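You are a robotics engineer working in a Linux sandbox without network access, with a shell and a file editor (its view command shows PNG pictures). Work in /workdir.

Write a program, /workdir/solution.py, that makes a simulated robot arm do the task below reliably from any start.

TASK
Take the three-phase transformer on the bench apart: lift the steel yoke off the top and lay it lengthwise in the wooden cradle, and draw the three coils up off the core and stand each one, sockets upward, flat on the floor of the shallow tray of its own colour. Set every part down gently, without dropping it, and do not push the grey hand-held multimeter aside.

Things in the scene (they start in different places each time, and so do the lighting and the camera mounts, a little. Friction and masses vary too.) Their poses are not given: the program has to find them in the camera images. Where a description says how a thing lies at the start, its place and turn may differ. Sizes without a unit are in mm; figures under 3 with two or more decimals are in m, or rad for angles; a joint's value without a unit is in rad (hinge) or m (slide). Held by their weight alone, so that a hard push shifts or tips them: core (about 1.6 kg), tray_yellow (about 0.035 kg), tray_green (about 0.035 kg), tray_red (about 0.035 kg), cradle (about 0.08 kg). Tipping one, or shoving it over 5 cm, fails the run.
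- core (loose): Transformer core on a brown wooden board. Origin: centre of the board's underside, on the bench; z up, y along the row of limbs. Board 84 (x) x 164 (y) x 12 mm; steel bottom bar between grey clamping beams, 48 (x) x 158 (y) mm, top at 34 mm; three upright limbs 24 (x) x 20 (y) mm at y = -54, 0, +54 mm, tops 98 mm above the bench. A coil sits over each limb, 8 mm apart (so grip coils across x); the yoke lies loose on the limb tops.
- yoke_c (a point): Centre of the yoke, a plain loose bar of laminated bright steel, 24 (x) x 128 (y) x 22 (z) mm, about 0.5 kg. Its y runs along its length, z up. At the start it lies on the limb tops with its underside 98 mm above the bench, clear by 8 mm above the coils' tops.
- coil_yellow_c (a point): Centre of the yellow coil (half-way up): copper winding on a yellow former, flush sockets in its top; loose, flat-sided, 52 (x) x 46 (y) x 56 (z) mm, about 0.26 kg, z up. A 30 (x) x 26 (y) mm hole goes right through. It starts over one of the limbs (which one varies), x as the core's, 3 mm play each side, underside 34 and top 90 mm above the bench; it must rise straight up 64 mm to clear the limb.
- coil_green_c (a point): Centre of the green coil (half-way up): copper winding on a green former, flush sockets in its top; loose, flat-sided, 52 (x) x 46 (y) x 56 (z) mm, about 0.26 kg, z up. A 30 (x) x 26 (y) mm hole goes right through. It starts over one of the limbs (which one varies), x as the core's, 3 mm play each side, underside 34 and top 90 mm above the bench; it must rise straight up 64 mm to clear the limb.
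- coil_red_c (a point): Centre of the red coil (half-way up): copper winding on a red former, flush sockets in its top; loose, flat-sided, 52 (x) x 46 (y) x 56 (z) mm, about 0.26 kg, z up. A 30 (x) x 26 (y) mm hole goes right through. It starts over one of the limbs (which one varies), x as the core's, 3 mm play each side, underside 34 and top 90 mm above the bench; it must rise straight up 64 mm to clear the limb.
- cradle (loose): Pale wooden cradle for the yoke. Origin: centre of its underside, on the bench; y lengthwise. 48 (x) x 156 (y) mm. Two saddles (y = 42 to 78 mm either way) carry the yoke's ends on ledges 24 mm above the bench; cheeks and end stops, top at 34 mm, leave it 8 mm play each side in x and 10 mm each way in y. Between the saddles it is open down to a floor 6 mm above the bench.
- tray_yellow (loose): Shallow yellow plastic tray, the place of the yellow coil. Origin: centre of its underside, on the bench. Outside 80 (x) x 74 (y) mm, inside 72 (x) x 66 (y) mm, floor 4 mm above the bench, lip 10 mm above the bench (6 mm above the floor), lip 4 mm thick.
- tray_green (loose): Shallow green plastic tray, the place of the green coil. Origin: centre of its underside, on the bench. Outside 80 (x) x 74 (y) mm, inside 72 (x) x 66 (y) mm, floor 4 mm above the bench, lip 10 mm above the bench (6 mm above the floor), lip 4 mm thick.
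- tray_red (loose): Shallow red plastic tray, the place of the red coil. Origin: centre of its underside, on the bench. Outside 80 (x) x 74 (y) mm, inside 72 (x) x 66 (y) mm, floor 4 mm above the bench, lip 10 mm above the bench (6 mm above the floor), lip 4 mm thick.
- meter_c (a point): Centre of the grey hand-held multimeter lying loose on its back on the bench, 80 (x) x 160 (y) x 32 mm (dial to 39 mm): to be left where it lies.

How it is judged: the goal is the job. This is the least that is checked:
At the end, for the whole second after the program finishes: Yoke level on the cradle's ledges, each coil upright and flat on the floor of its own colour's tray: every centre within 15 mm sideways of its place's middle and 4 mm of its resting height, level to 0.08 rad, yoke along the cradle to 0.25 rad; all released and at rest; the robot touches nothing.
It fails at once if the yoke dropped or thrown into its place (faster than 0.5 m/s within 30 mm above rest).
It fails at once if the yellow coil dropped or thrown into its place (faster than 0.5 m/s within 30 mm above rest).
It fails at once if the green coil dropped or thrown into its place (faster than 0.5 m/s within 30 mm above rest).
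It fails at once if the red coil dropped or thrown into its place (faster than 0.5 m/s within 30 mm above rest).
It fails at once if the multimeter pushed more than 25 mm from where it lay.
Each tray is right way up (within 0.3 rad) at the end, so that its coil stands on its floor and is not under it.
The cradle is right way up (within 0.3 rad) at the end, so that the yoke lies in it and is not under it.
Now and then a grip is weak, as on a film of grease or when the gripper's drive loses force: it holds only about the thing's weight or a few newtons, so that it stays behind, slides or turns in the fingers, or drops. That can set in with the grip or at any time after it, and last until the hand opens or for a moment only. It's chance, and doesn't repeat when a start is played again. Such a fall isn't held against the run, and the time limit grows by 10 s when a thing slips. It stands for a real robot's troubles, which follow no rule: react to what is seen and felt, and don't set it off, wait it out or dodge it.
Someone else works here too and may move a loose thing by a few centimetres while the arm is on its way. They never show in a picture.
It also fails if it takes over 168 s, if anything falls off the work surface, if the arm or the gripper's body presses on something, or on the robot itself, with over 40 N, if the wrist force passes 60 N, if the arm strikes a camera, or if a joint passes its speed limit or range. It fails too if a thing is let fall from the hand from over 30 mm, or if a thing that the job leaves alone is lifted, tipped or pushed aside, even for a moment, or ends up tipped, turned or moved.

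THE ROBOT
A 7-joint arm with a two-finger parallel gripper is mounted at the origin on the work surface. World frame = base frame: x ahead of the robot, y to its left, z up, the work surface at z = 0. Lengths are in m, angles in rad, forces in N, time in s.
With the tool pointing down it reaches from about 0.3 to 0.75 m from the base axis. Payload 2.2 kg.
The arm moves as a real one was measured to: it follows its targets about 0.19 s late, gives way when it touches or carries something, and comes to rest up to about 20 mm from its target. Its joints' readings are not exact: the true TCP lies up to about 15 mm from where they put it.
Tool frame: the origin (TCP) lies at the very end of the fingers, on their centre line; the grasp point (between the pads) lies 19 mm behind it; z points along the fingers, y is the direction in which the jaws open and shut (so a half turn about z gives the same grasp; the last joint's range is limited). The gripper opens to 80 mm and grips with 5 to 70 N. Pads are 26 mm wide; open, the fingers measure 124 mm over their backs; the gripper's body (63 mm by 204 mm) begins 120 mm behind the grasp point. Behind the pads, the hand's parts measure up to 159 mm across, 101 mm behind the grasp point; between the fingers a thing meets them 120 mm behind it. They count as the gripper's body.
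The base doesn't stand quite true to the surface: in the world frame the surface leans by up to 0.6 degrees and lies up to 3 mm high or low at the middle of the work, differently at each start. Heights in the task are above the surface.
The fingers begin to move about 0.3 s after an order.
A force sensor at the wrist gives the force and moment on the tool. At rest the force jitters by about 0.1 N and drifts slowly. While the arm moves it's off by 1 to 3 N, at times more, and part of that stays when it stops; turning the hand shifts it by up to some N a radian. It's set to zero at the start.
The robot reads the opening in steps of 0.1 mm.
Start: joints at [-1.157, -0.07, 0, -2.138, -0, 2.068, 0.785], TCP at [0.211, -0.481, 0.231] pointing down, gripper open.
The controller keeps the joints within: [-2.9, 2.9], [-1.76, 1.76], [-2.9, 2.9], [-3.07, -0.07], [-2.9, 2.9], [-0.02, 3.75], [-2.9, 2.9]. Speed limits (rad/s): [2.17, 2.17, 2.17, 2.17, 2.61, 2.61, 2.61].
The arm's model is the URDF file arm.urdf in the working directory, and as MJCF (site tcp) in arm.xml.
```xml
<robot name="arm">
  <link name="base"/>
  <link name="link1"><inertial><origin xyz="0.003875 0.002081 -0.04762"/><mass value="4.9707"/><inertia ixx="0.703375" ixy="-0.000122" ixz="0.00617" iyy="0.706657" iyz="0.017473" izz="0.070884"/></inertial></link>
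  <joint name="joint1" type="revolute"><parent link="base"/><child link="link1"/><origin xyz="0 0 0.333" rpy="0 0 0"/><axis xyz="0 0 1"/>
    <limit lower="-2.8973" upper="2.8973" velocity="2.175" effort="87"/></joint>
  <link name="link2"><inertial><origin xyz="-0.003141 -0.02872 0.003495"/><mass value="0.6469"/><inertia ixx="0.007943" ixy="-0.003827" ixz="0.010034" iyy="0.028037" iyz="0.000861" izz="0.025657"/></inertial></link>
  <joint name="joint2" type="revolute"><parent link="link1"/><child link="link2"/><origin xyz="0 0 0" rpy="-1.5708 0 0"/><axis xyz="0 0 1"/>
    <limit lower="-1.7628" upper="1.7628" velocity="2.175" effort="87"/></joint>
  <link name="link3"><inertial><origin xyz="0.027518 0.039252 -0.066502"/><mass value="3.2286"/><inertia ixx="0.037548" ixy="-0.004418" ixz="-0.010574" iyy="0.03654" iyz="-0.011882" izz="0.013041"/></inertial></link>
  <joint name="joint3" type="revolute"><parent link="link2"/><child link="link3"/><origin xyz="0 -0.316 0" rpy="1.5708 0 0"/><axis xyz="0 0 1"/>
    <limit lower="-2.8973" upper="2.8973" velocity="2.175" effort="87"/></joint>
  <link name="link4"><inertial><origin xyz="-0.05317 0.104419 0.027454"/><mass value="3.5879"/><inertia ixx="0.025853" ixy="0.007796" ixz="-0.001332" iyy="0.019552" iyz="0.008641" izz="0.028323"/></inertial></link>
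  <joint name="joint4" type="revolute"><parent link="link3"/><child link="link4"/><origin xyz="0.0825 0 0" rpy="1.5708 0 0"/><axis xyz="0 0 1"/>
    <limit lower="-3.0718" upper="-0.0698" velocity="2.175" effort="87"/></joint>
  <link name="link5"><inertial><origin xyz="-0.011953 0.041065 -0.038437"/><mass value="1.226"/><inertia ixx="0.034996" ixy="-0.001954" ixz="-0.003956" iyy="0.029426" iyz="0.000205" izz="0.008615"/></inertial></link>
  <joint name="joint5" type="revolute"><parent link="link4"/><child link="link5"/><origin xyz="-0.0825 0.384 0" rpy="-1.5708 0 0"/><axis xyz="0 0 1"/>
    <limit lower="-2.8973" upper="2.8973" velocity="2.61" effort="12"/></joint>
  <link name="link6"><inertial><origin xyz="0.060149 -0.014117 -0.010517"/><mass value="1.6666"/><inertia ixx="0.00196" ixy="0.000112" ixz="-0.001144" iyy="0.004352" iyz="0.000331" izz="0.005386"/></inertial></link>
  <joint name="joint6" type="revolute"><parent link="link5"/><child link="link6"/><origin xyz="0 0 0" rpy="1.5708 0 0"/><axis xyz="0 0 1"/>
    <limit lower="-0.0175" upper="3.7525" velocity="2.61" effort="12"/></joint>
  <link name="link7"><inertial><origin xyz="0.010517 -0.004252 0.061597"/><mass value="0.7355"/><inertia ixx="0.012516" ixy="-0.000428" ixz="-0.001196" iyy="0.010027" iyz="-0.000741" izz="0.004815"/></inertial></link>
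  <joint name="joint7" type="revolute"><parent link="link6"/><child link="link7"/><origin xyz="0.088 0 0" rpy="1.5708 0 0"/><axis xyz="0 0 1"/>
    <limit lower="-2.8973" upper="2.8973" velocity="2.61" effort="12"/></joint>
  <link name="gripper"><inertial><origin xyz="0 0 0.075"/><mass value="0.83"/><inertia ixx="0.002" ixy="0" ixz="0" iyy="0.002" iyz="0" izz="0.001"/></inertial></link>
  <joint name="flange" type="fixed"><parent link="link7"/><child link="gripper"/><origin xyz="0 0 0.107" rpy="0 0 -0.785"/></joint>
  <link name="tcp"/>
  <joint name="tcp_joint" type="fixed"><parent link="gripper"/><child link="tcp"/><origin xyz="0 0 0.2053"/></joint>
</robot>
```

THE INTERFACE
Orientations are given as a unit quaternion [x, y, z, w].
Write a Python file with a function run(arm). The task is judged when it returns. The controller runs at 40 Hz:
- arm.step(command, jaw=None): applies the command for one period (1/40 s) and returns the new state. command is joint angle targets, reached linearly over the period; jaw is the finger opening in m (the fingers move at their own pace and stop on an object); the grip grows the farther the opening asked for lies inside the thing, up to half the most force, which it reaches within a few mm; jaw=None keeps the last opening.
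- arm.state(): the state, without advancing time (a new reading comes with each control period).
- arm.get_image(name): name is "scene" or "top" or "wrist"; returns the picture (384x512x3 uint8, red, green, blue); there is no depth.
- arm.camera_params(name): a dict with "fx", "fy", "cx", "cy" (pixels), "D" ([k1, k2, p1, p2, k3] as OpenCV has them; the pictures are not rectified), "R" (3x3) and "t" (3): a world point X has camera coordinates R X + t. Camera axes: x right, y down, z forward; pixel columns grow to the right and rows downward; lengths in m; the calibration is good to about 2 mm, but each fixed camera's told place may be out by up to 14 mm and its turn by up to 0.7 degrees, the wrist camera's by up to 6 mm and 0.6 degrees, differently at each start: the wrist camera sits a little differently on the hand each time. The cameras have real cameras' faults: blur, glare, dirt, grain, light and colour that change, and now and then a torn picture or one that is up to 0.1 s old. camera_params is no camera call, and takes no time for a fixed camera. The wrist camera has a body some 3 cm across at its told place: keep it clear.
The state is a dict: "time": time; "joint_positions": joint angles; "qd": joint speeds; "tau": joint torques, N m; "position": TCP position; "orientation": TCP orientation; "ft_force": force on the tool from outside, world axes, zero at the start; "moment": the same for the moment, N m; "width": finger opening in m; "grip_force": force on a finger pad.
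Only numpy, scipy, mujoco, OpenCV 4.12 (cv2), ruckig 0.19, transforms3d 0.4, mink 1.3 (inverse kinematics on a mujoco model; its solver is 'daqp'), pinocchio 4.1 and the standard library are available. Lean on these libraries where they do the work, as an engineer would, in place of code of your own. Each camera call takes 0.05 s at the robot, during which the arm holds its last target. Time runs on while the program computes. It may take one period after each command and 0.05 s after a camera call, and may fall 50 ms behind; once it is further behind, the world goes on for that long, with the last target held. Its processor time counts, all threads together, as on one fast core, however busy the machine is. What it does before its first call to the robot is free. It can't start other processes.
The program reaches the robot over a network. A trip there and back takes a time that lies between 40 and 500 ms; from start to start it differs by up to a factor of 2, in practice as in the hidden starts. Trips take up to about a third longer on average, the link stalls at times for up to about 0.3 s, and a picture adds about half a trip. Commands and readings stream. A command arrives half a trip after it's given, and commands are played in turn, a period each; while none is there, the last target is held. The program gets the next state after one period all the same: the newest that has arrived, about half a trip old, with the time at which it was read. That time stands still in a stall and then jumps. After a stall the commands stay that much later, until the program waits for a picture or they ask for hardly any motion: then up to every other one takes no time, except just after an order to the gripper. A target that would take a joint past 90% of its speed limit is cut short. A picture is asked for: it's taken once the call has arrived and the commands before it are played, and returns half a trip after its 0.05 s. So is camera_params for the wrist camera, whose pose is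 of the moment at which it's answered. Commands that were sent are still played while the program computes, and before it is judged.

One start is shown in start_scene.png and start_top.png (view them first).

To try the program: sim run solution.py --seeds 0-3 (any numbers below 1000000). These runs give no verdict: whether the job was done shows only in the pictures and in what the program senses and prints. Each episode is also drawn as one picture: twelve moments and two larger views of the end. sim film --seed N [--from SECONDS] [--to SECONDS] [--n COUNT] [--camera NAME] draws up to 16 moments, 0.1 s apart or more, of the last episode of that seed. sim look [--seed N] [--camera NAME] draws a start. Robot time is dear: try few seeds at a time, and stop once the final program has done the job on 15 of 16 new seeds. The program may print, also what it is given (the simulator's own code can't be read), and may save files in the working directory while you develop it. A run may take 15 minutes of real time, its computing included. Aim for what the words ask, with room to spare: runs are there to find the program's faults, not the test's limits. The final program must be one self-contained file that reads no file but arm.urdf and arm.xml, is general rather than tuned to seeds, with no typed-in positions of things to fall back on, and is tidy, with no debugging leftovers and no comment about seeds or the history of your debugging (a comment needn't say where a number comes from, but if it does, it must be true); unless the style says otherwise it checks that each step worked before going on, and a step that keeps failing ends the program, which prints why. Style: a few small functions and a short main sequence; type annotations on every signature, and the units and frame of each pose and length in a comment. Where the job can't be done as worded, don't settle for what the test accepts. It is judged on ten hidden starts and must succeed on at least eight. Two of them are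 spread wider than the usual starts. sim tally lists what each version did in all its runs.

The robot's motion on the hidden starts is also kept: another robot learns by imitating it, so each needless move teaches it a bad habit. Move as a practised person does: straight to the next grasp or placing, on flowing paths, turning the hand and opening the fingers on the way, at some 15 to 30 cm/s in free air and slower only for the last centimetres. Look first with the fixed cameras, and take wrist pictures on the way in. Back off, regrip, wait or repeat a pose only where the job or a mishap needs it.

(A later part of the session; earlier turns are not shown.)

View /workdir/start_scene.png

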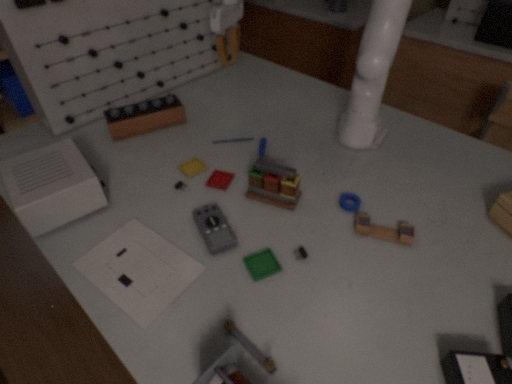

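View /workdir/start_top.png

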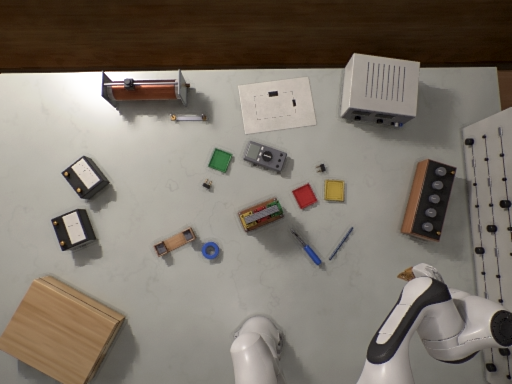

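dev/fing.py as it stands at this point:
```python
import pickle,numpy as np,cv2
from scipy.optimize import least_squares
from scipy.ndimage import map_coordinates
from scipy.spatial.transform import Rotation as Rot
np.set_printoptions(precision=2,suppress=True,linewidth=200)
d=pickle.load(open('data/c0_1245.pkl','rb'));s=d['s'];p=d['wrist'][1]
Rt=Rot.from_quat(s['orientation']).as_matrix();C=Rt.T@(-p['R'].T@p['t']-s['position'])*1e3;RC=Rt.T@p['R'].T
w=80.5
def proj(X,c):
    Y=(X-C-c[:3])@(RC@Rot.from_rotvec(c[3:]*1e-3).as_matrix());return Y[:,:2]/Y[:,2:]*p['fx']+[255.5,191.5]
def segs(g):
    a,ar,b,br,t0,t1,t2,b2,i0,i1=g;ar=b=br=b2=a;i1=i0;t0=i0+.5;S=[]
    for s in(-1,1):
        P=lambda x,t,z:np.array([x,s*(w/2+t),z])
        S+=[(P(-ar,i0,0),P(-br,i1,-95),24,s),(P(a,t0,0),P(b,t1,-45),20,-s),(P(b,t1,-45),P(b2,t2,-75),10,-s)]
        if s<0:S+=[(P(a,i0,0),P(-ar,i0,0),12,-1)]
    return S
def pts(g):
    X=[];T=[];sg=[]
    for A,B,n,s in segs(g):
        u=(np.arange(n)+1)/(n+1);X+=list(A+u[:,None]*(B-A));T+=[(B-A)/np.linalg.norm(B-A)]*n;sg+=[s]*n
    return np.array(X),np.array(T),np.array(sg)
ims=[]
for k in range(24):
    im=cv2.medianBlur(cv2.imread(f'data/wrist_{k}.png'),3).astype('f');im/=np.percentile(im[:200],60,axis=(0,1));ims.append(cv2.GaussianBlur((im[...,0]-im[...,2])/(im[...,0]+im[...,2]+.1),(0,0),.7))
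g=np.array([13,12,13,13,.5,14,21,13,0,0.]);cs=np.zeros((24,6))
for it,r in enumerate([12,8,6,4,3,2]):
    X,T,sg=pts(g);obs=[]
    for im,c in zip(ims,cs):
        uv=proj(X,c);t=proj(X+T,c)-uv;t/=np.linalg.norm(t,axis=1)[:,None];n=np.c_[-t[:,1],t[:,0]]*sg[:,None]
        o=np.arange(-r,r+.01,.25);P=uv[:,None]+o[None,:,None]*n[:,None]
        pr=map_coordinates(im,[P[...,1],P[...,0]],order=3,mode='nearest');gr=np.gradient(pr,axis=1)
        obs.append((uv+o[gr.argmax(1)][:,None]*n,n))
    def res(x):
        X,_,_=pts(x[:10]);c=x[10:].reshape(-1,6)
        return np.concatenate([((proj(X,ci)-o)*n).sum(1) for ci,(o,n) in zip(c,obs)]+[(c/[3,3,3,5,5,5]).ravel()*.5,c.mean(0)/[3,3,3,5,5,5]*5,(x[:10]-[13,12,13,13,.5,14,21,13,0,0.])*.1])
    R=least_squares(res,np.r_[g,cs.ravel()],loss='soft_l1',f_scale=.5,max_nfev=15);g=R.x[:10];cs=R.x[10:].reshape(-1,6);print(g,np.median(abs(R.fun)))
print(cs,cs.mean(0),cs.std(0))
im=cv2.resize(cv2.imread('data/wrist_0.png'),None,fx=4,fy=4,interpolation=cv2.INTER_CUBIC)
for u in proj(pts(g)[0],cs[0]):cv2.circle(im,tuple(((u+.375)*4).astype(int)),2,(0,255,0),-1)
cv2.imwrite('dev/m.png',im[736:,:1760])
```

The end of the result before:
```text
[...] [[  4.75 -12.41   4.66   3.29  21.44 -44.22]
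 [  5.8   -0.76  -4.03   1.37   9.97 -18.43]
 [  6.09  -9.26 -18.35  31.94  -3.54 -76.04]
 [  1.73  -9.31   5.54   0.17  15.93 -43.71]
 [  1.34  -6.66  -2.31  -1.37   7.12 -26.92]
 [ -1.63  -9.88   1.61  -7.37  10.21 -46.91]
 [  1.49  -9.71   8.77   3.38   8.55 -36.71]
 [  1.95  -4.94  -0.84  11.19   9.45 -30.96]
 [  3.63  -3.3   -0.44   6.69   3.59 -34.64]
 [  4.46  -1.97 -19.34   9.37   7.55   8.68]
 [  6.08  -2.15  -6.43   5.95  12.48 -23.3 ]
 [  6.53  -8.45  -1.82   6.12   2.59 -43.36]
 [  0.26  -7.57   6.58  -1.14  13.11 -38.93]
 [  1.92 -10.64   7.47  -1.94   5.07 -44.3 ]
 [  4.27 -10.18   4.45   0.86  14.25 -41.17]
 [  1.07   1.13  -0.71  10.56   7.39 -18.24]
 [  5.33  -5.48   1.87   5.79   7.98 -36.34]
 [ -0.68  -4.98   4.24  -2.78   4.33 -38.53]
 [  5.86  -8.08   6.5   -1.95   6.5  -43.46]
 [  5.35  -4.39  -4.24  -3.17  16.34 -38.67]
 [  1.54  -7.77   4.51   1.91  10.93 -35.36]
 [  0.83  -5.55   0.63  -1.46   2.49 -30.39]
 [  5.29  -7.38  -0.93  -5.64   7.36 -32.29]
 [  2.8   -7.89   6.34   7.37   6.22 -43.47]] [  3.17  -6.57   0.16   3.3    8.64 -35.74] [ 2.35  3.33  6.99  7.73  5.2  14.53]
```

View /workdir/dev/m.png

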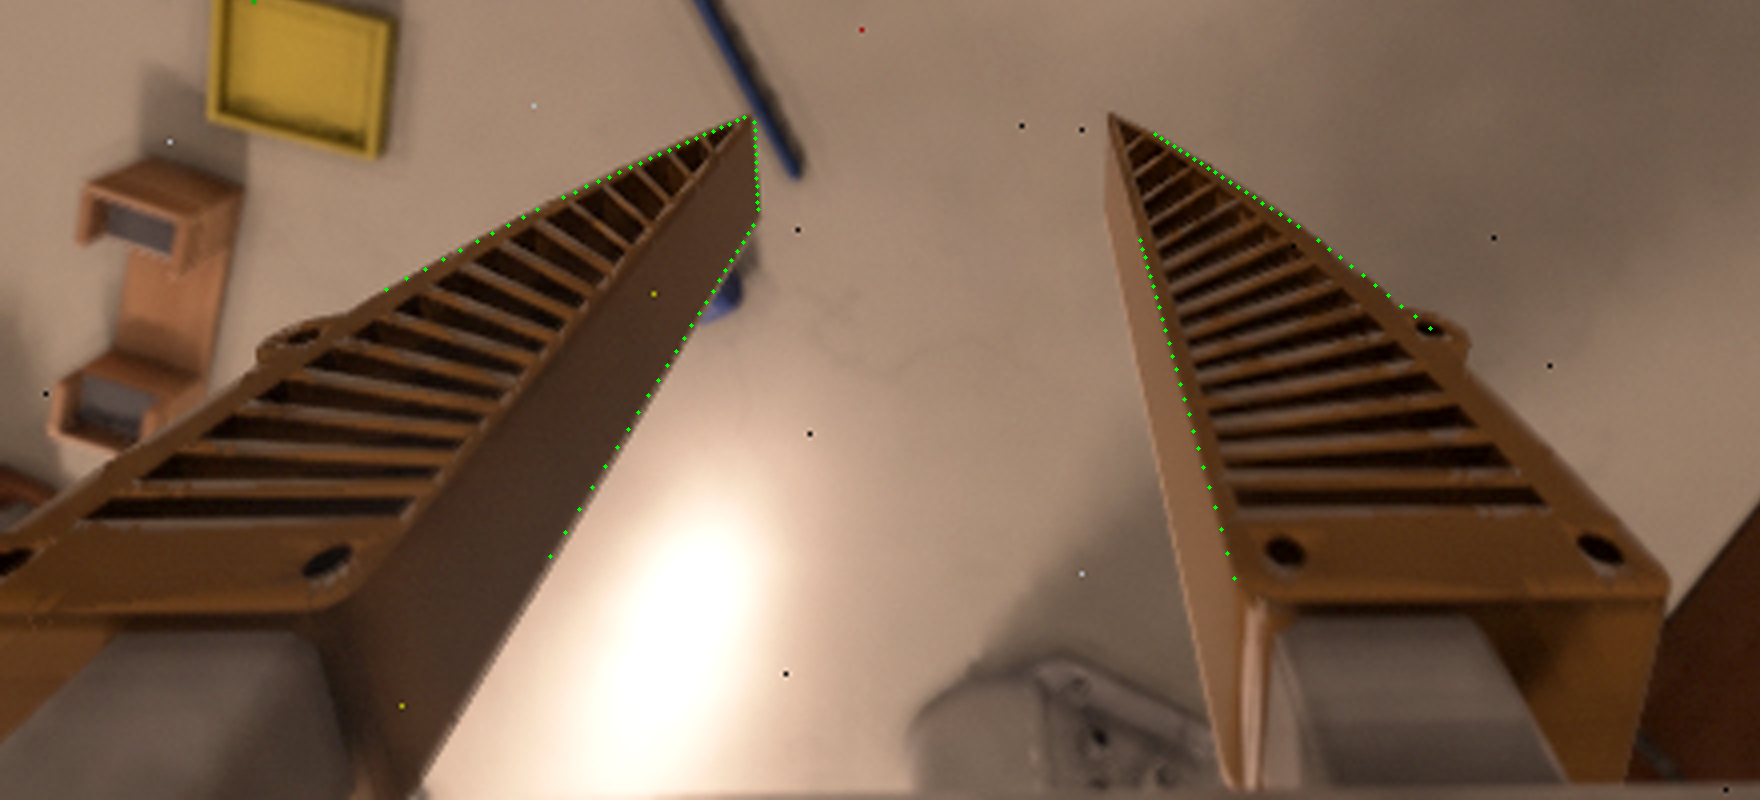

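```bash
cd /workdir; export OMP_NUM_THREADS=1 OPENBLAS_NUM_THREADS=1; python - <<'E'
s=open('dev/fing.py').read()
s=s.replace("(P(-ar,i0,0),P(-br,i1,-95),24,s)","(P(s*ar,i0,0),P(s*br,i1,-95),24,s)").replace("[13,12,13,13,.5,14,21,13,0,0.]","[12.5,12,13,13,.5,18,27,13,0,0.]").replace("P(b2,t2,-75),10","P(b2,t2,-65),8").replace("[12,8,6,4,3,2]","[10,8,6,4,3,2]")
open('dev/fing.py','w').write(s)
E
python dev/fing.py
```

View /workdir/dev/m.png

```text
[12.32 12.   13.   13.    0.5  22.62 30.73 13.    0.05  0.  ] 0.29860087538747215
[12.36 12.   13.   13.    0.5  23.1  29.83 13.    0.08 -0.  ] 0.279179792351257
[12.38 12.   13.   13.    0.5  23.07 29.96 13.    0.06  0.  ] 0.2628315720465748
[12.37 12.   13.   13.    0.5  22.98 29.94 13.    0.03 -0.  ] 0.2530865634425331
[12.35 12.   13.   13.    0.5  22.87 29.87 13.   -0.02 -0.  ] 0.2518973286253433
[12.33 12.   13.   13.    0.5  22.74 29.77 13.   -0.09 -0.  ] 0.24340817567970535
[[ 3.17 -2.82 -0.17  2.28  7.04  9.14]
 [ 2.09  4.29  0.37 -0.38  0.26 12.18]
 [ 5.79 -1.97 -3.89 -5.22  5.79  0.36]
 [-0.43 -0.85  1.15  1.4   4.5   5.38]
 [-0.85  0.64 -4.05 -2.42 -3.87 13.31]
 [-3.33 -1.66 -4.61 -5.24  0.78  0.38]
 [ 0.2  -1.58  3.41  1.07  0.68 13.46]
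 [-0.56  2.32  0.71  6.07 -4.42  9.75]
 [ 0.74  3.19  1.82  3.01 -9.14  1.99]
 [ 0.73 -2.36 -0.52 -4.04  1.47  7.62]
 [ 2.72  4.02 -1.72  1.73 -2.24  9.65]
 [ 3.86 -0.53 -4.54  7.91 -7.8   3.73]
 [-1.94  0.2   3.26 -1.33  2.78  6.81]
 [ 0.35 -1.79  2.89 -3.2  -8.42  4.19]
 [ 2.45 -1.32  0.92 -1.    0.49  8.16]
 [-2.29  5.12  1.88  9.66  4.26 11.66]
 [ 2.31  1.53  1.94  5.59 -3.1   4.32]
 [-3.13  1.57  2.96 -3.71 -4.53  0.28]
 [ 3.32 -0.9   3.19 -0.01  0.    2.59]
 [ 2.36  2.31 -1.85 -6.57  3.51 -0.5 ]
 [-0.89 -0.26  1.37  3.31  1.41  8.93]
 [-1.87  1.26 -0.28 -1.05 -7.95  7.74]
 [ 2.66  0.01 -2.55 -5.29 -3.31 10.38]
 [ 0.7   0.31  5.53  3.76 -9.35 -0.07]] [ 0.76  0.45  0.3   0.26 -1.3   6.31] [2.32 2.17 2.74 4.3  4.8  4.41]
```

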